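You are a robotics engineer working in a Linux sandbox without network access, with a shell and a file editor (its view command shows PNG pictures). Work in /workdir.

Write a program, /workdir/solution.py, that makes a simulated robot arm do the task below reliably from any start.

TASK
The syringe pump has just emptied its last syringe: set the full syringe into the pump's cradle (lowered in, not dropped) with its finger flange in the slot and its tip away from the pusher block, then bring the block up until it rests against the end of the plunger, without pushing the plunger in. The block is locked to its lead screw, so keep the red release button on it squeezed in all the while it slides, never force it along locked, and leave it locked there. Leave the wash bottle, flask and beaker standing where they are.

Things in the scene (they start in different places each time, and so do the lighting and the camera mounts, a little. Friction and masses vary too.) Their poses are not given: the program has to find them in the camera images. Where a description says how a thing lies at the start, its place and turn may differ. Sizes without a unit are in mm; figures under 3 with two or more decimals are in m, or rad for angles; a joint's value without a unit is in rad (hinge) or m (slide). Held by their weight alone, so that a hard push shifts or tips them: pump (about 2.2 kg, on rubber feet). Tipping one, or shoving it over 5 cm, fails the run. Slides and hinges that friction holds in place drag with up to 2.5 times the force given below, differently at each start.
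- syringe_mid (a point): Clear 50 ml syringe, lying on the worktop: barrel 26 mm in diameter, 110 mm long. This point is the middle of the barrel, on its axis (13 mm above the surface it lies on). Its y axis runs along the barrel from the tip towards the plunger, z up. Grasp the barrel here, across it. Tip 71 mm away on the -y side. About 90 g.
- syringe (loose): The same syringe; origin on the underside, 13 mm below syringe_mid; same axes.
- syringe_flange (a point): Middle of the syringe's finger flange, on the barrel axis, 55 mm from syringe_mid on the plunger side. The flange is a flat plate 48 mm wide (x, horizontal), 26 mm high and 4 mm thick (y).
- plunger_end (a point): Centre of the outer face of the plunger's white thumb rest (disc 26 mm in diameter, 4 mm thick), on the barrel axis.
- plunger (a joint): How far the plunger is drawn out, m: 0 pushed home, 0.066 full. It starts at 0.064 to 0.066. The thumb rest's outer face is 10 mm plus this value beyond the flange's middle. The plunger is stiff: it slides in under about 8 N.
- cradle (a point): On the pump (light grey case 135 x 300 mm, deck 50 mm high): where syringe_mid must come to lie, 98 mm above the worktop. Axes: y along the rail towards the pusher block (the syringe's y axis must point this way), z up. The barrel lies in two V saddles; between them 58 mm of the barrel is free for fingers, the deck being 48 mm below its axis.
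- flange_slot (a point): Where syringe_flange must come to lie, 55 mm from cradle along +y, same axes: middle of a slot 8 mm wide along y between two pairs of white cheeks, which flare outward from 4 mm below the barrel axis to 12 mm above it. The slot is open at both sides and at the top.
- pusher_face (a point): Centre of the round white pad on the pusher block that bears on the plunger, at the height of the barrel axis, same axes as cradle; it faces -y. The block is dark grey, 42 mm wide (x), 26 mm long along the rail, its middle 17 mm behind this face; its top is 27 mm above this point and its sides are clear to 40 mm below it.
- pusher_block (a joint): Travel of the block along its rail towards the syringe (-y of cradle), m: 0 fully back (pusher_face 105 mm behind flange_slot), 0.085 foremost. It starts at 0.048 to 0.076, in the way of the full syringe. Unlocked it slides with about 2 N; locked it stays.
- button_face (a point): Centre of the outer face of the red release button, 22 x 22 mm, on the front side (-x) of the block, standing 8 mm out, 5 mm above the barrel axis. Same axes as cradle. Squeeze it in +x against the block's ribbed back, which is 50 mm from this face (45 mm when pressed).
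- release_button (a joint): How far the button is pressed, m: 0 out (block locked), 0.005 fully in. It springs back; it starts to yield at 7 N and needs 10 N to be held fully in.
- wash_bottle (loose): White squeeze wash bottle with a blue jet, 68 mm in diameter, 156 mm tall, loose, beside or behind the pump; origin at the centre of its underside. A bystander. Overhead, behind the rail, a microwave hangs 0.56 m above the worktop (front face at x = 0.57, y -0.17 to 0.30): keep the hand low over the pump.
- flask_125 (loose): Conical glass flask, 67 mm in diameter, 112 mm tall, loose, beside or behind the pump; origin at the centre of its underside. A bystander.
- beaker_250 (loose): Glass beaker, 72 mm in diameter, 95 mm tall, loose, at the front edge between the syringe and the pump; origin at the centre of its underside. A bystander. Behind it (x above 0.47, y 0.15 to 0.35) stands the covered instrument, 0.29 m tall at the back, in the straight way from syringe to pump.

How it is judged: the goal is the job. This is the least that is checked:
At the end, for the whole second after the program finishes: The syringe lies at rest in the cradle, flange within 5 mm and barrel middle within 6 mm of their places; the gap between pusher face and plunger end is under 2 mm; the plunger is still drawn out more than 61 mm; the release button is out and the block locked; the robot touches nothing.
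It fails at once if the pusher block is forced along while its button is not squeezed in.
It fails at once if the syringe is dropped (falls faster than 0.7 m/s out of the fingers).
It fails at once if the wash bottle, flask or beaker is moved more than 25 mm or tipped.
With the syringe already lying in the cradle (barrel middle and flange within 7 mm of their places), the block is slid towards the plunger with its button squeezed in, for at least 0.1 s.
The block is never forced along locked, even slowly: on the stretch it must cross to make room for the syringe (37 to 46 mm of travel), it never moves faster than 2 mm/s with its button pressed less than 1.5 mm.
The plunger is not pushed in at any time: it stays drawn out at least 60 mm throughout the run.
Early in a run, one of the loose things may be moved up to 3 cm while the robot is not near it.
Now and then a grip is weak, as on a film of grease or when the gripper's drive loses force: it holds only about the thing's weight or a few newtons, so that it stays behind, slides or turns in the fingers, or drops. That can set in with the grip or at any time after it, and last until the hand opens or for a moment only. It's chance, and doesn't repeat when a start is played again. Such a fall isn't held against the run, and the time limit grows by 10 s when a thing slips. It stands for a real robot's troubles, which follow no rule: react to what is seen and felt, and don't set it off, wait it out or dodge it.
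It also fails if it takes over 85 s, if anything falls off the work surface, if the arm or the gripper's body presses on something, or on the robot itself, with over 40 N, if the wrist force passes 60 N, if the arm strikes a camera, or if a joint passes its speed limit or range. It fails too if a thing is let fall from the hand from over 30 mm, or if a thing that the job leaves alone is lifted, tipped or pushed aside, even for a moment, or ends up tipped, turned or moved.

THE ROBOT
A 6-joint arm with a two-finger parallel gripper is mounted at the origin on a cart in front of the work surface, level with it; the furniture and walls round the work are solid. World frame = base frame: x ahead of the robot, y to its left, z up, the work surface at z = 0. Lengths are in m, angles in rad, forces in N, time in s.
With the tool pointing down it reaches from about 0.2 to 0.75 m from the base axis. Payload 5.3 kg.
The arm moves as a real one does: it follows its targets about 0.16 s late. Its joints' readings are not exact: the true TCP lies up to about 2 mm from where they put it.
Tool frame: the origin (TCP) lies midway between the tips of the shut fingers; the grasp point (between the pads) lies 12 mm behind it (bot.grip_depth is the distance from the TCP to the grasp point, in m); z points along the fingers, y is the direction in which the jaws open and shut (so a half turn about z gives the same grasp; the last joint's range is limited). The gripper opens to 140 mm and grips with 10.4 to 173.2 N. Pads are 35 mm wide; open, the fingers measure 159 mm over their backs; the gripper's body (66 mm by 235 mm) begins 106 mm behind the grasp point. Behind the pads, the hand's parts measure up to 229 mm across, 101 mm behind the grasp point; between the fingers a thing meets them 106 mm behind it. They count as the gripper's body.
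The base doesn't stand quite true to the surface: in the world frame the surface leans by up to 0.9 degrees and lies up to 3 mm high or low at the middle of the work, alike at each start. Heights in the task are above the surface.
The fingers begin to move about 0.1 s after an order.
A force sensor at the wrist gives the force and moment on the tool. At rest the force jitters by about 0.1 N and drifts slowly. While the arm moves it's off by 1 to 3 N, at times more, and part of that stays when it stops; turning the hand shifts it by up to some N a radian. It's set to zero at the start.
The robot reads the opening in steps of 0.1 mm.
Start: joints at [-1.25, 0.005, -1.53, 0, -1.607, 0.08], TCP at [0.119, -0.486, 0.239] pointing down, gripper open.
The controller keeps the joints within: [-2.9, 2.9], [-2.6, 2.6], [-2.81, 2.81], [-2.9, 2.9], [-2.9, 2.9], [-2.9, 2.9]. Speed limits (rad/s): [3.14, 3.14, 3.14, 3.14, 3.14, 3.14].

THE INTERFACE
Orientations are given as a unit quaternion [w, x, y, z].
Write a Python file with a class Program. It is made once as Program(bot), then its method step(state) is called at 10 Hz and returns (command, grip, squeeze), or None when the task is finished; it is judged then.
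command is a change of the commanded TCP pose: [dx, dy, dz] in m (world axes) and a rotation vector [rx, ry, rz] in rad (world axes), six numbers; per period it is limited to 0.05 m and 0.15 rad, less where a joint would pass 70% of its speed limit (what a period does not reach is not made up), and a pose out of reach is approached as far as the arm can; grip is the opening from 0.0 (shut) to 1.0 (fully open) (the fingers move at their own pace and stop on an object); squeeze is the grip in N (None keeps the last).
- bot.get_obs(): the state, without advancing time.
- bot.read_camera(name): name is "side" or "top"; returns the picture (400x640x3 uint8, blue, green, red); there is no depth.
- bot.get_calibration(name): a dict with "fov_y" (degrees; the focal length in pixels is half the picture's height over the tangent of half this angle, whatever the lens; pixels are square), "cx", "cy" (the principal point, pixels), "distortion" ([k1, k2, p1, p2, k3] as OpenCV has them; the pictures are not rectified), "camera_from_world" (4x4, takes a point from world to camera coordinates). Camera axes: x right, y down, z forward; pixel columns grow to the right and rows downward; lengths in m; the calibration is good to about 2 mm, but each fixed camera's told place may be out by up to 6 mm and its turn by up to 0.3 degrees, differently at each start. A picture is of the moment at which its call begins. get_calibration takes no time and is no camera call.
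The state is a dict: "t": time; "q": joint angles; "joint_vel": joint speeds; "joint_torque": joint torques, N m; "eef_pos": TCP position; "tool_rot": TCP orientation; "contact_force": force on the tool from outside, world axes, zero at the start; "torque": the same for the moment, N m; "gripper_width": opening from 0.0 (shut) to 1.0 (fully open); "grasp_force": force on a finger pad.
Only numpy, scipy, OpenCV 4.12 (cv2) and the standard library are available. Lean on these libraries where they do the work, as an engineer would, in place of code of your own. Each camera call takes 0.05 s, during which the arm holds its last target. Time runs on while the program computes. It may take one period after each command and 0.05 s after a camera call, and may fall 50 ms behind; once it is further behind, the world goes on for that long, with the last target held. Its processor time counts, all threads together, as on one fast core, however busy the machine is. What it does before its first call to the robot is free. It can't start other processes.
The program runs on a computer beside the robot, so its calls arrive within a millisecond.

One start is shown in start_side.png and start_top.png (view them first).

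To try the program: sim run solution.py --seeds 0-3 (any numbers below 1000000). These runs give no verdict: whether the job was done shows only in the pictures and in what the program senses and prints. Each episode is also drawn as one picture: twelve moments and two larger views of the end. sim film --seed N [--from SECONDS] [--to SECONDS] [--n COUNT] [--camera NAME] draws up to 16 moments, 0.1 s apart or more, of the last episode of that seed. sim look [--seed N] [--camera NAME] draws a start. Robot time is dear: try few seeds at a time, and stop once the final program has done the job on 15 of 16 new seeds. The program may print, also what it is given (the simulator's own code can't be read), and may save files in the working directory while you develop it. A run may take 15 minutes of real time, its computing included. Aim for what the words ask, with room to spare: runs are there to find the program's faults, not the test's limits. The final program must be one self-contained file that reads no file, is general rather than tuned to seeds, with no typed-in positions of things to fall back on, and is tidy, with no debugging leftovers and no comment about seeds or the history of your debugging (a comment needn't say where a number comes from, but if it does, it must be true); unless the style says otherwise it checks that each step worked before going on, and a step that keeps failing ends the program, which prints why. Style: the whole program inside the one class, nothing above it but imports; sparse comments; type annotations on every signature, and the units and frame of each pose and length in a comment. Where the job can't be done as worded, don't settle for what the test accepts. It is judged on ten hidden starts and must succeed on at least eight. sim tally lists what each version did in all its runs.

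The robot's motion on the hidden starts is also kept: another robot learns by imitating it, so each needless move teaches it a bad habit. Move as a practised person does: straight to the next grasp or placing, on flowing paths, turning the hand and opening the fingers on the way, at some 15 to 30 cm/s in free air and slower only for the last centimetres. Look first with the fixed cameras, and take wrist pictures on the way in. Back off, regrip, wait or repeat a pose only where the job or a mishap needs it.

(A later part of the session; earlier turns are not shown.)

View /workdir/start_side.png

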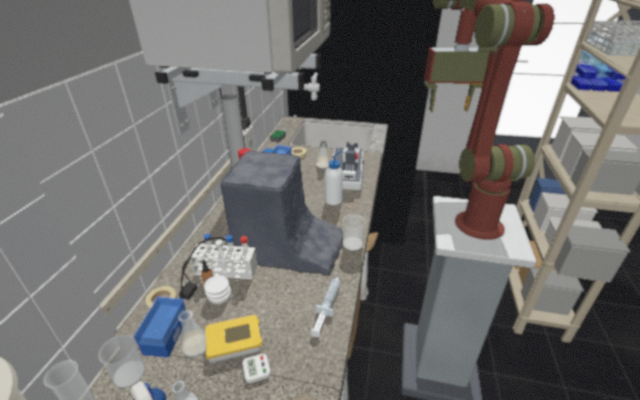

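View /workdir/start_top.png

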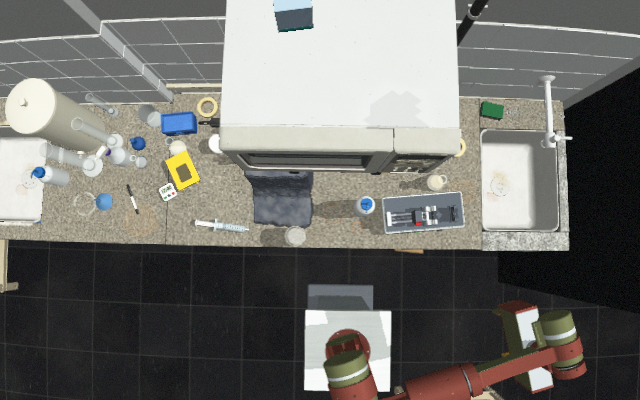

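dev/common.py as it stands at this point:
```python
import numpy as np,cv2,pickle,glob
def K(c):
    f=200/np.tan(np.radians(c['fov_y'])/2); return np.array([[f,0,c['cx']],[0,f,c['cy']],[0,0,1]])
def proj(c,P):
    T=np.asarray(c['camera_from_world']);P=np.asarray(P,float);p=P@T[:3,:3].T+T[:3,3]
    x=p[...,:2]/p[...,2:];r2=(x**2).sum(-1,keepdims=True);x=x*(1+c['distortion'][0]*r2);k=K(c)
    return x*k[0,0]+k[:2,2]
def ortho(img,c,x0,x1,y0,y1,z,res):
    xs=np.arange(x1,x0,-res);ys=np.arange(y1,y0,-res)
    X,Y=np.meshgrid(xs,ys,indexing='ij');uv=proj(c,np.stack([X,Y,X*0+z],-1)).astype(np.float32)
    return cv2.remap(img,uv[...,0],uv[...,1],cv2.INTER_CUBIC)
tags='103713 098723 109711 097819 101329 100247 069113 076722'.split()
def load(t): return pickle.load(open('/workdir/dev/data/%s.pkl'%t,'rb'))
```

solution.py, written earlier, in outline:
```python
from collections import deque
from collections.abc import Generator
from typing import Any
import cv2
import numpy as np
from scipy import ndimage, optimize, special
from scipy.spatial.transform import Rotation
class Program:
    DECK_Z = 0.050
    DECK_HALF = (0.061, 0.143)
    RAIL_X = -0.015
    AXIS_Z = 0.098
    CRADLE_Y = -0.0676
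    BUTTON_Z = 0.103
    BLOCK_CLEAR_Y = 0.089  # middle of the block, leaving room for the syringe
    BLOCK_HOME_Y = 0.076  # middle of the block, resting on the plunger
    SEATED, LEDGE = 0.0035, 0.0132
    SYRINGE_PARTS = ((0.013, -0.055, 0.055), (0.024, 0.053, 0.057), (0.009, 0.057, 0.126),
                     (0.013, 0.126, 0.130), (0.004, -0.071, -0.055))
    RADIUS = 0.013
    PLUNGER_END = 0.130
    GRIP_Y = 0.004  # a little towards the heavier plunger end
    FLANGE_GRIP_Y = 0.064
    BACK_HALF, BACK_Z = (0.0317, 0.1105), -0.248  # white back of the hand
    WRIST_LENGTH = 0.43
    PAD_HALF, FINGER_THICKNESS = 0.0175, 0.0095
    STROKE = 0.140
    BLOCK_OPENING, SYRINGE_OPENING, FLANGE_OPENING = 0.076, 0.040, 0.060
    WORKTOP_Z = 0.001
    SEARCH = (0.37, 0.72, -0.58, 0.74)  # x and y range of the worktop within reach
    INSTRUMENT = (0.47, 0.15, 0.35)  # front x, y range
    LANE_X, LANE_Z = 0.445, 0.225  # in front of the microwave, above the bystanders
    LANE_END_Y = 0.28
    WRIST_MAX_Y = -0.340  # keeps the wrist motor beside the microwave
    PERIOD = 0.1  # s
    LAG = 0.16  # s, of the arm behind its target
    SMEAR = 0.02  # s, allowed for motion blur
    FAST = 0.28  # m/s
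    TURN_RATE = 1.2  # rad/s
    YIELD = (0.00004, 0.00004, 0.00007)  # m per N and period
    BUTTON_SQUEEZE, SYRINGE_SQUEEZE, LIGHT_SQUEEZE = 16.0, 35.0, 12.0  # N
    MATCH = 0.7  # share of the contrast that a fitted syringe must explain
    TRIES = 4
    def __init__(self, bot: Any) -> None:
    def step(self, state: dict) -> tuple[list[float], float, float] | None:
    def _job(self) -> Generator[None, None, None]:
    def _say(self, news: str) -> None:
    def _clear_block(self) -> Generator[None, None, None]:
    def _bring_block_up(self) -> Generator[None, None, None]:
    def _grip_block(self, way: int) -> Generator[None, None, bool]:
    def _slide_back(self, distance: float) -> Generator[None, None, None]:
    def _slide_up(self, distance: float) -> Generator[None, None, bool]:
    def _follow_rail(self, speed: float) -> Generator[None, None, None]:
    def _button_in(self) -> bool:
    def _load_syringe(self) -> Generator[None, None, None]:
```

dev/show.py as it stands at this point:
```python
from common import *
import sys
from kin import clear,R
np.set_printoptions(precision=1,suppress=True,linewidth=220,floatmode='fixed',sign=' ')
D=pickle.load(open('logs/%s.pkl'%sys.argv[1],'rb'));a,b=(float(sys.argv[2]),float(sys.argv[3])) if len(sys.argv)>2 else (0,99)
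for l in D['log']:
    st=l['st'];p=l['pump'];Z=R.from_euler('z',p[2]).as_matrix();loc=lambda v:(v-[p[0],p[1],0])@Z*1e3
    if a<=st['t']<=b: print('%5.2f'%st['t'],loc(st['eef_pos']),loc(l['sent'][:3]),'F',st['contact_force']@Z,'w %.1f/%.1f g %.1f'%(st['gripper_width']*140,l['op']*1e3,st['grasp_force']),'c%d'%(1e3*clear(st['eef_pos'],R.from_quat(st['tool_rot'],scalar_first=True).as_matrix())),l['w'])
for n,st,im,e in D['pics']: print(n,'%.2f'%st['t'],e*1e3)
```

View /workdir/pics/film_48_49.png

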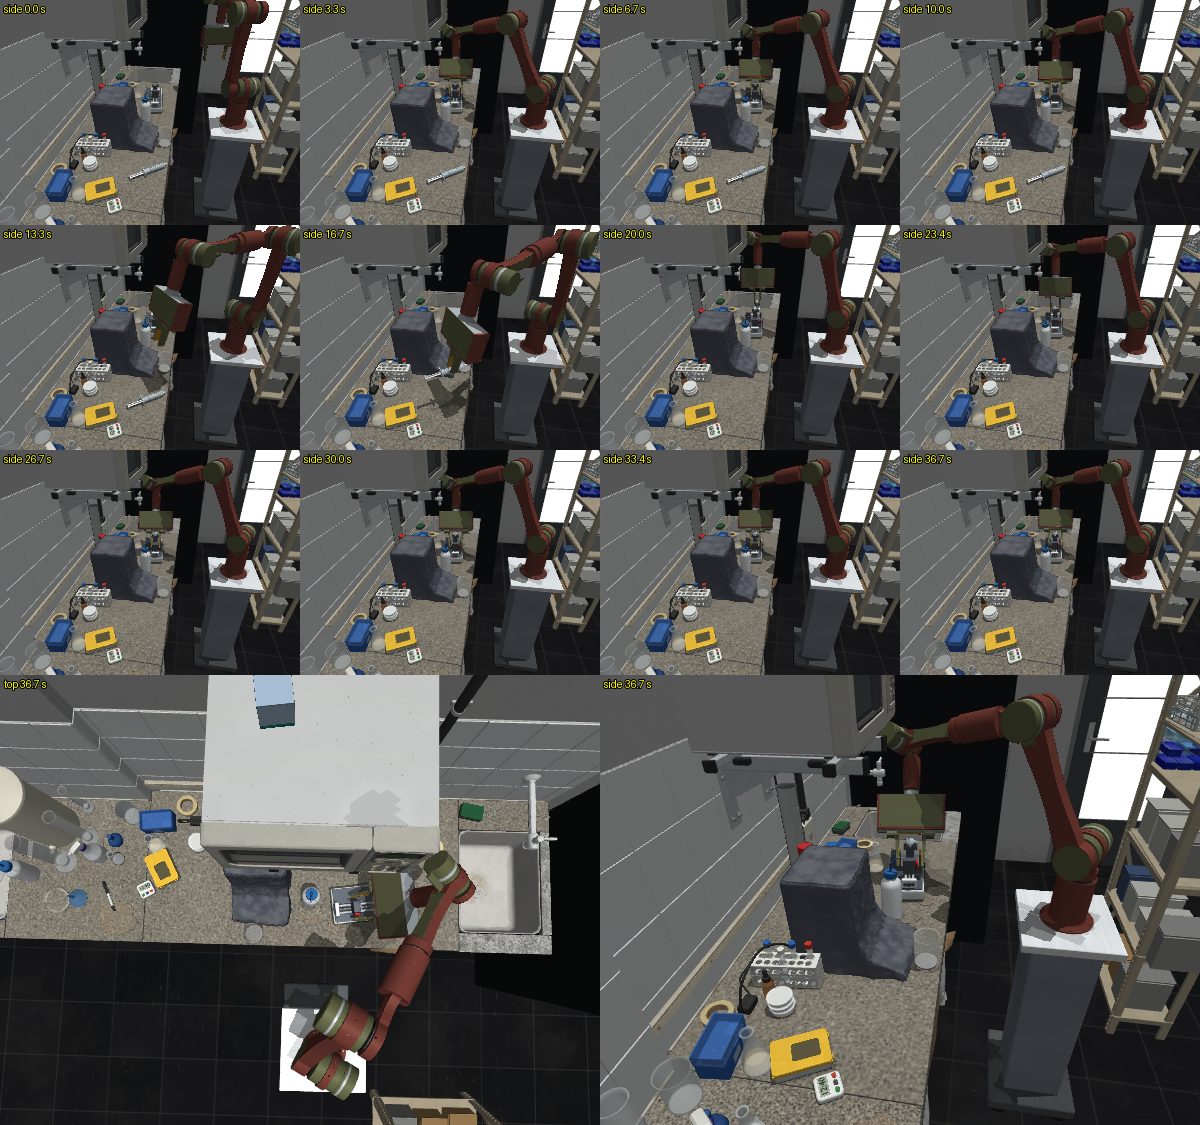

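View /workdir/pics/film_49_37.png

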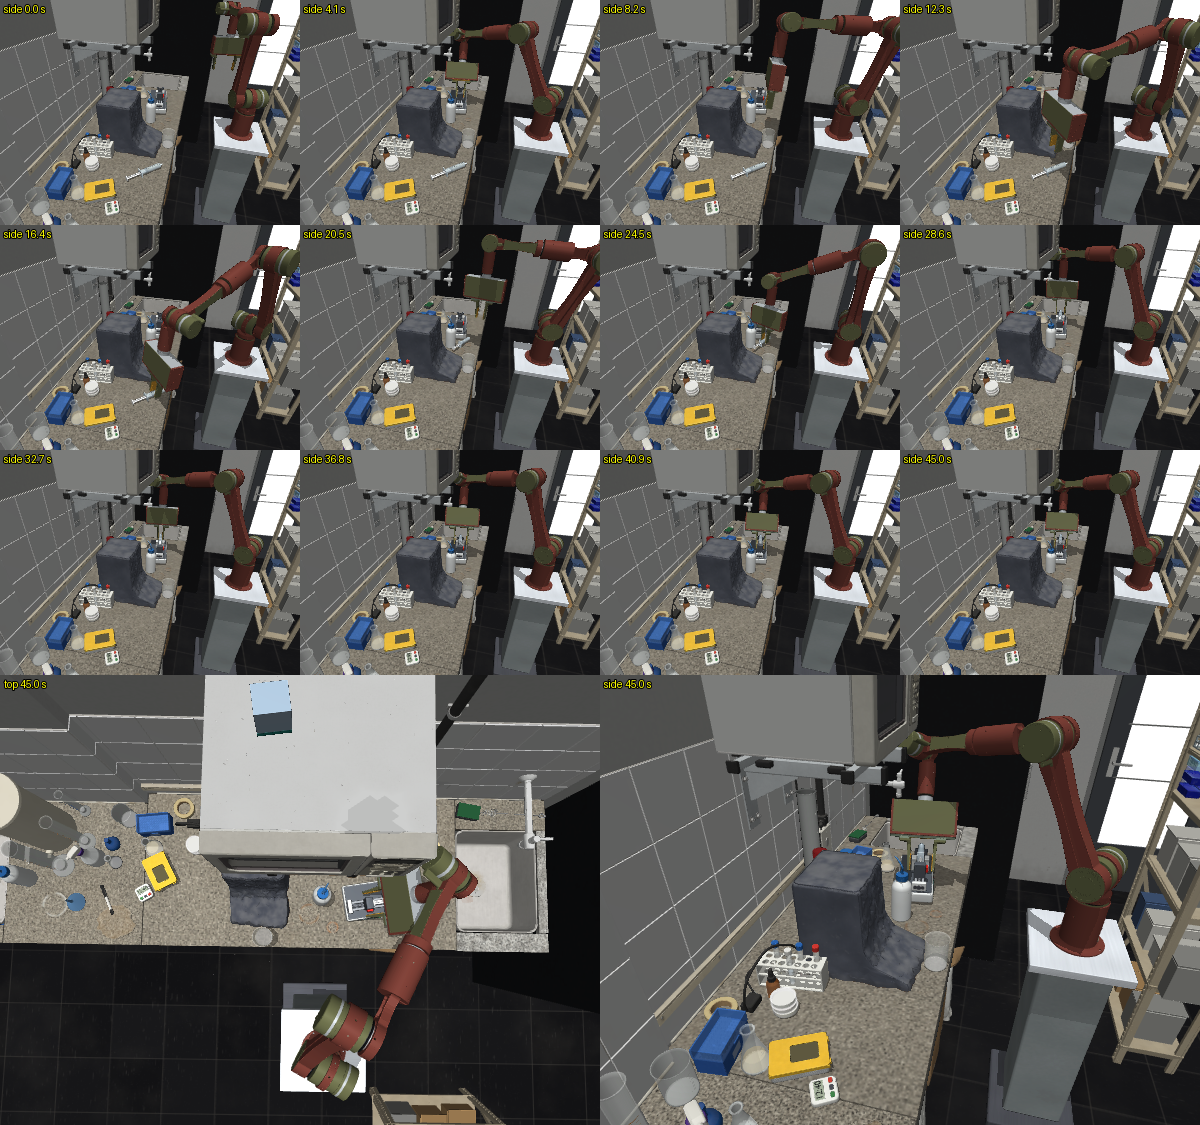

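```bash
cd /workdir/dev; cat > d3.py <<'E'
from common import *
import sys,os;sys.path.insert(0,'..')
from solution import Program
o=[]
for t in sys.argv[1:]:
    D=pickle.load(open('logs/%s.pkl'%t,'rb'));P=[x for x in D['pics'] if x[0]=='top']
    p=Program(None);p.calibration=D['cal'];p.camera_error=P[-1][3]
    for x in P[-6:]:
        g=p._to_world(D['pump'],p._sheet(np.arange(.06,-.09,-.0005),np.arange(.16,-.14,-.0005),.1))
        im=p._sample(x[2],g);cv2.putText(im,'%s %.1f'%(t,x[1]['t']),(5,20),0,.6,(0,255,255),2)
        for y in (-.0126,.0624): cv2.line(im,(int((.16-y)/.0005),0),(int((.16-y)/.0005),70),(0,0,255),1)
        o.append(im)
cv2.imwrite('a.png',np.vstack([np.hstack(o[i:i+3]) for i in range(0,len(o),3)]))
E
python3 d3.py 089445 089287; python3 show.py 089445 18.4 20.4 | cut -c1-170;  python3 show.py 089287 27.4 35 | cut -c1-170|awk 'NR%2==0'; cd ..; sim film --seed 49 --from 17 --to 23 --n 12 --camera side
```

View /workdir/dev/a.png

```text
18.46 [-73.8 229.8 224.9] [-83.7 161.1 225.0] F [ 1.2 -0.2 -1.1] w 25.2/0.0 g 35.0 c117 _load_syringe/_carry/_go
18.56 [-77.6 202.0 225.1] [-87.4 133.2 225.0] F [ 1.1  0.8 -1.0] w 25.2/0.0 g 35.0 c107 _load_syringe/_carry/_go
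18.66 [-81.3 174.2 225.2] [-91.1 105.3 225.0] F [ 2.5  1.5 -1.2] w 25.2/0.0 g 35.0 c94 _load_syringe/_carry/_go
18.76 [-85.1 146.4 225.3] [-94.8  77.4 225.0] F [ 2.2  0.3 -1.4] w 25.2/0.0 g 35.0 c82 _load_syringe/_carry/_go
18.86 [-88.8 118.6 225.4] [-98.5  49.5 225.0] F [ 0.4  0.7 -0.6] w 25.2/0.0 g 35.0 c70 _load_syringe/_carry/_go
18.96 [-92.5  90.8 225.5] [-102.2   21.6  225.0] F [ 0.5  1.1  0.2] w 25.2/0.0 g 35.0 c59 _load_syringe/_carry/_go
19.06 [-96.0  63.4 225.6] [-101.2   -1.2  222.3] F [ 0.1  1.3 -0.2] w 25.2/0.0 g 35.0 c48 _load_syringe/_carry/_go
19.21 [-99.7  29.8 225.4] [-95.3 -18.7 216.8] F [ 0.4  0.0 -1.2] w 25.2/0.0 g 35.0 c36 _load_syringe/_carry/_go
19.31 [-98.8  11.5 224.0] [-84.6 -31.0 208.6] F [-1.2 -0.2 -0.4] w 25.2/0.0 g 35.0 c27 _load_syringe/_carry/_go
19.41 [-94.3  -6.1 220.1] [-69.1 -38.1 197.7] F [ 0.6 -0.4 -0.3] w 25.2/0.0 g 35.0 c22 _load_syringe/_carry/_go
19.51 [-86.4 -20.4 213.4] [-53.7 -45.2 186.7] F [ 0.0 -0.3  0.0] w 25.2/0.0 g 35.0 c24 _load_syringe/_carry/_go
19.61 [-76.5 -29.3 204.7] [-38.2 -52.3 175.8] F [-5.2  6.0 10.5] w 25.2/0.0 g 35.0 c22 _load_syringe/_carry/_go
19.71 [-65.8 -37.8 195.5] [-26.6 -57.6 165.8] F [-11.4   3.0  11.3] w 25.5/0.0 g 34.9 c22 _load_syringe/_seat/_go
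19.81 [-49.0 -46.6 184.7] [-18.9 -61.2 156.9] F [ 3.2 -1.2  5.7] w 25.2/0.0 g 35.0 c19 _load_syringe/_seat/_go
19.91 [-36.2 -52.2 174.5] [-15.0 -62.9 148.9] F [-1.3  3.4 12.0] w 25.2/0.0 g 35.0 c20 _load_syringe/_seat/_go
20.01 [-26.9 -57.5 164.3] [-15.0 -62.9 142.1] F [ 1.3 -2.2  1.9] w 25.2/0.0 g 35.0 c23 _load_syringe/_seat/_go
20.16 [-18.3 -61.4 152.6] [-15.0 -62.9 135.6] F [ 2.0 -2.8  0.6] w 25.2/0.0 g 35.0 c25 _load_syringe/_seat/_go
20.26 [-14.9 -63.3 147.8] [-15.0 -62.9 120.4] F [ 1.7 -1.1  0.9] w 25.2/0.0 g 35.0 c26 _load_syringe/_seat/_lower/_nudge
20.36 [-13.1 -64.7 142.0] [-13.1 -64.7 140.0] F [ 0.2 -1.9  5.1] w 25.2/0.0 g 35.0 c26 _load_syringe/_seat/_lower/_nudge
side 0.00 [ 0.0  0.0  0.0  0.0  0.0  0.0]
top 0.05 [ 0.0  0.0  0.0  0.0  0.0  0.0]
top 1.40 [ 0.7 -1.0  0.0 -0.9 -0.6  0.6]
top 2.45 [ 0.9 -0.9  0.5 -0.5 -0.4  1.0]
top 5.00 [ 1.1 -0.4  1.6  0.8  0.3  3.6]
top 7.15 [ 1.0 -0.7  1.4  0.8  0.2  3.1]
top 10.00 [ 1.0 -0.6  1.5  0.9  0.2  3.2]
top 12.11 [ 1.1 -0.6  1.5  0.7  0.2  3.1]
top 14.06 [ 0.8 -0.9  1.6  1.4 -0.3  3.3]
top 15.61 [ 1.1 -1.1  1.6  1.2 -0.1  2.1]
side 15.61 [ 0.9 -1.3  1.4  1.4 -0.0  2.2]
side 17.31 [ 0.9 -1.3  1.4  1.4 -0.0  2.2]
side 19.06 [ 0.9 -1.3  1.4  1.4 -0.0  2.2]
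top 20.01 [ 0.9 -1.3  1.4  1.4 -0.0  2.2]
top 24.66 [ 0.9 -1.3  1.4  1.4 -0.0  2.2]
top 27.41 [ 1.0 -1.6  1.4  2.3 -0.0  1.8]
top 29.46 [ 1.0 -1.6  1.4  2.2 -0.0  1.8]
top 35.31 [ 0.9 -1.6  1.4  2.0 -0.0  1.8]
27.55 [-13.2 -64.3 128.5] [-15.0 -62.7 112.1] F [ 1.4 -1.3 -2.7] w 25.5/0.0 g 35.0 c24 _load_syringe/_seat/_lower/_nudge
27.75 [-14.5 -63.2 115.0] [-15.0 -62.7 108.9] F [ 1.7 -0.8 -1.9] w 25.5/0.0 g 35.0 c24 _load_syringe/_seat/_lower/_nudge
27.95 [-14.8 -63.1 110.5] [-15.0 -62.7 106.1] F [ 2.0 -1.0 -1.2] w 25.5/0.0 g 35.0 c25 _load_syringe/_seat/_lower/_nudge
28.15 [-14.8 -63.0 108.0] [-14.7 -63.1 109.1] F [ 1.3 -0.8 -0.7] w 33.8/55.0 g 0.0 c25 _load_syringe/_seat/_regrip/_open/_wait
28.35 [-14.8 -63.0 107.8] [-14.7 -63.1 109.1] F [ 1.4 -0.8 -0.5] w 54.4/55.0 g 0.0 c25 _load_syringe/_seat/_regrip/_wait
28.55 [-14.9 -63.0 107.8] [-14.7 -63.1 107.1] F [ 1.5 -0.8 -0.3] w 55.0/55.0 g 0.0 c25 _load_syringe/_seat/_regrip/_feel/_nudge
28.75 [-14.9 -63.0 107.4] [-14.7 -63.1 103.1] F [ 1.6 -0.8 -0.3] w 55.0/55.0 g 0.0 c25 _load_syringe/_seat/_regrip/_feel/_nudge
28.95 [-14.9 -63.0 106.4] [-14.7 -63.1  99.1] F [ 1.4 -0.3  0.0] w 55.0/55.0 g 0.0 c26 _load_syringe/_seat/_regrip/_feel/_nudge
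29.15 [-14.0 -63.7 102.1] [-14.7 -63.1  95.1] F [ 1.6 -0.7  0.0] w 55.0/55.0 g 0.0 c26 _load_syringe/_seat/_regrip/_feel/_nudge
29.35 [-14.5 -63.3  97.0] [-14.7 -63.1  91.1] F [ 1.8 -0.8 -0.0] w 55.0/55.0 g 0.0 c28 _load_syringe/_seat/_regrip/_feel/_nudge
29.55 [-14.7 -63.3  92.6] [-14.7 -63.3  92.6] F [ 2.1 -0.5 -0.6] w 55.0/0.0 g 0.0 c29 _load_syringe/_seat/_regrip/_wait
29.75 [-14.8 -63.2  91.0] [-14.7 -63.3  92.6] F [ 1.5 -1.1 -0.2] w 36.5/0.0 g 0.0 c30 _load_syringe/_seat/_regrip/_wait
29.95 [-14.8 -63.2  91.0] [-14.7 -63.3  92.6] F [ 1.7 -0.8 -0.9] w 25.7/0.0 g 12.0 c30 _load_syringe/_seat/_regrip/_wait
30.15 [-14.8 -63.2  91.0] [-14.7 -63.3  95.6] F [ 1.7 -0.8 -0.8] w 25.5/0.0 g 35.0 c30 _load_syringe/_seat/_centre_flange/_feel/_nudge
30.35 [-15.1 -63.0  93.1] [-15.1 -63.0  93.1] F [ 1.6 -0.7 -1.3] w 25.5/0.0 g 35.0 c29 _load_syringe/_seat/_centre_flange/_wait
30.55 [-15.0 -63.0  94.1] [-15.1 -63.0  93.1] F [ 1.9 -0.8 -1.7] w 25.5/0.0 g 35.0 c29 _load_syringe/_seat/_centre_flange/_wait
30.75 [-15.0 -63.0  94.2] [-15.1 -62.4  93.1] F [ 1.9 -0.8 -1.5] w 25.5/0.0 g 35.0 c29 _load_syringe/_seat/_centre_flange/_feel/_nudge
30.95 [-15.6 -62.6  93.5] [-15.1 -61.2  93.1] F [ 1.9 -0.8 -1.1] w 25.5/0.0 g 35.0 c29 _load_syringe/_seat/_centre_flange/_feel/_nudge
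31.15 [-16.0 -62.3  92.5] [-15.1 -60.0  93.1] F [ 1.8 -0.9 -1.4] w 25.5/0.0 g 35.0 c29 _load_syringe/_seat/_centre_flange/_feel/_nudge
31.35 [-16.3 -61.9  93.3] [-15.1 -58.8  93.1] F [ 1.5 -0.9 -1.6] w 25.5/0.0 g 35.0 c28 _load_syringe/_seat/_centre_flange/_feel/_nudge
31.55 [-15.7 -60.2  93.6] [-15.1 -57.6  93.1] F [ 0.6 -2.3 -1.6] w 25.5/0.0 g 36.1 c26 _load_syringe/_seat/_centre_flange/_feel/_nudge
31.75 [-15.6 -59.8  93.7] [-15.6 -61.1  93.6] F [-0.4 -6.8 -2.4] w 25.5/0.0 g 38.1 c25 _load_syringe/_seat/_centre_flange/_feel/_nudge
31.95 [-15.6 -59.8  93.7] [-15.6 -62.3  93.6] F [-0.5 -6.8 -2.4] w 25.5/0.0 g 38.0 c25 _load_syringe/_seat/_centre_flange/_feel/_nudge
32.15 [-15.6 -59.8  93.7] [-15.6 -63.5  93.6] F [-0.3 -6.7 -2.6] w 25.5/0.0 g 38.0 c25 _load_syringe/_seat/_centre_flange/_feel/_nudge
32.35 [-15.3 -60.0  94.0] [-15.6 -64.7  93.6] F [-1.2 -4.2 -4.3] w 25.5/0.0 g 36.7 c25 _load_syringe/_seat/_centre_flange/_feel/_nudge
32.55 [-13.0 -63.0  96.7] [-15.6 -65.9  93.6] F [ 1.9 -0.7 -1.6] w 25.5/0.0 g 35.0 c25 _load_syringe/_seat/_centre_flange/_feel/_nudge
32.75 [-14.3 -65.5  95.4] [-15.6 -67.1  93.6] F [ 1.5 -1.1 -1.3] w 25.5/0.0 g 35.0 c29 _load_syringe/_seat/_centre_flange/_feel/_nudge
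32.95 [-15.3 -67.1  94.3] [-15.6 -68.3  93.6] F [ 1.7 -1.2 -1.5] w 25.5/0.0 g 35.0 c32 _load_syringe/_seat/_centre_flange/_feel/_nudge
33.15 [-15.5 -68.3  94.0] [-15.6 -69.5  93.6] F [ 2.1 -0.8 -1.4] w 25.5/0.0 g 35.0 c34 _load_syringe/_seat/_centre_flange/_feel/_nudge
33.35 [-15.5 -69.4  94.0] [-15.6 -70.7  93.6] F [ 1.9 -1.2 -1.5] w 25.5/0.0 g 35.0 c35 _load_syringe/_seat/_centre_flange/_feel/_nudge
33.55 [-15.5 -70.5  94.1] [-15.6 -71.9  93.6] F [ 1.8 -0.7 -1.6] w 25.5/0.0 g 35.0 c36 _load_syringe/_seat/_centre_flange/_feel/_nudge
33.75 [-15.4 -71.7  94.1] [-15.6 -73.1  93.6] F [ 1.5 -0.8 -1.7] w 25.5/0.0 g 35.0 c37 _load_syringe/_seat/_centre_flange/_feel/_nudge
33.95 [-15.4 -72.8  94.1] [-15.6 -74.3  93.6] F [ 2.0 -1.1 -1.5] w 25.5/0.0 g 35.0 c38 _load_syringe/_seat/_centre_flange/_feel/_nudge
34.15 [-15.8 -74.5  94.1] [-15.8 -67.2  94.1] F [ 1.7 -1.1 -1.1] w 25.5/0.0 g 35.0 c39 _load_syringe/_seat/_centre_flange/_nudge
34.35 [-16.3 -73.8  93.3] [-15.8 -67.2  94.1] F [ 1.8 -1.6 -1.4] w 25.5/0.0 g 35.0 c39 _load_syringe/_seat/_centre_flange/_wait
34.55 [-17.1 -70.1  93.1] [-15.8 -67.2  94.1] F [ 8.4 -2.0 -1.7] w 25.5/0.0 g 35.0 c37 _load_syringe/_seat/_centre_flange/_wait
34.75 [-17.1 -69.7  93.1] [-15.8 -67.2  94.1] F [ 8.3 -2.4 -1.6] w 25.5/0.0 g 35.0 c36 _load_syringe/_seat/_centre_flange/_wait
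34.95 [-17.1 -69.6  93.2] [-17.1 -69.6  93.2] F [ 8.3 -2.5 -1.7] w 25.5/60.0 g 35.0 c36 _load_syringe/_seat/_open/_wait
top 0.05 [ 0.0  0.0  0.0  0.0  0.0  0.0]
top 2.35 [ 2.5 -1.0 -1.1 -0.6 -2.6  1.2]
top 7.82 [ 2.1 -1.2 -2.1 -0.9 -2.6  1.1]
top 11.02 [ 2.5 -1.4 -2.7 -0.9 -1.1  0.8]
top 13.82 [ 2.1 -1.4 -2.9 -0.7 -1.3  1.1]
top 16.89 [ 1.8 -1.0 -2.9 -1.4 -1.9  1.3]
side 18.39 [ 1.6 -1.0 -2.9 -1.5 -2.0  1.3]
top 22.55 [ 1.6 -0.9 -3.0 -1.7 -2.1  1.5]
side 24.10 [ 1.2 -1.1 -2.6 -1.6 -2.1  1.8]
side 26.05 [ 1.2 -1.1 -2.6 -1.6 -2.1  1.8]
top 36.55 [ 1.1 -1.1 -2.7 -1.7 -2.2  1.8]
picture: /workdir/pics/part_2_49.png
```

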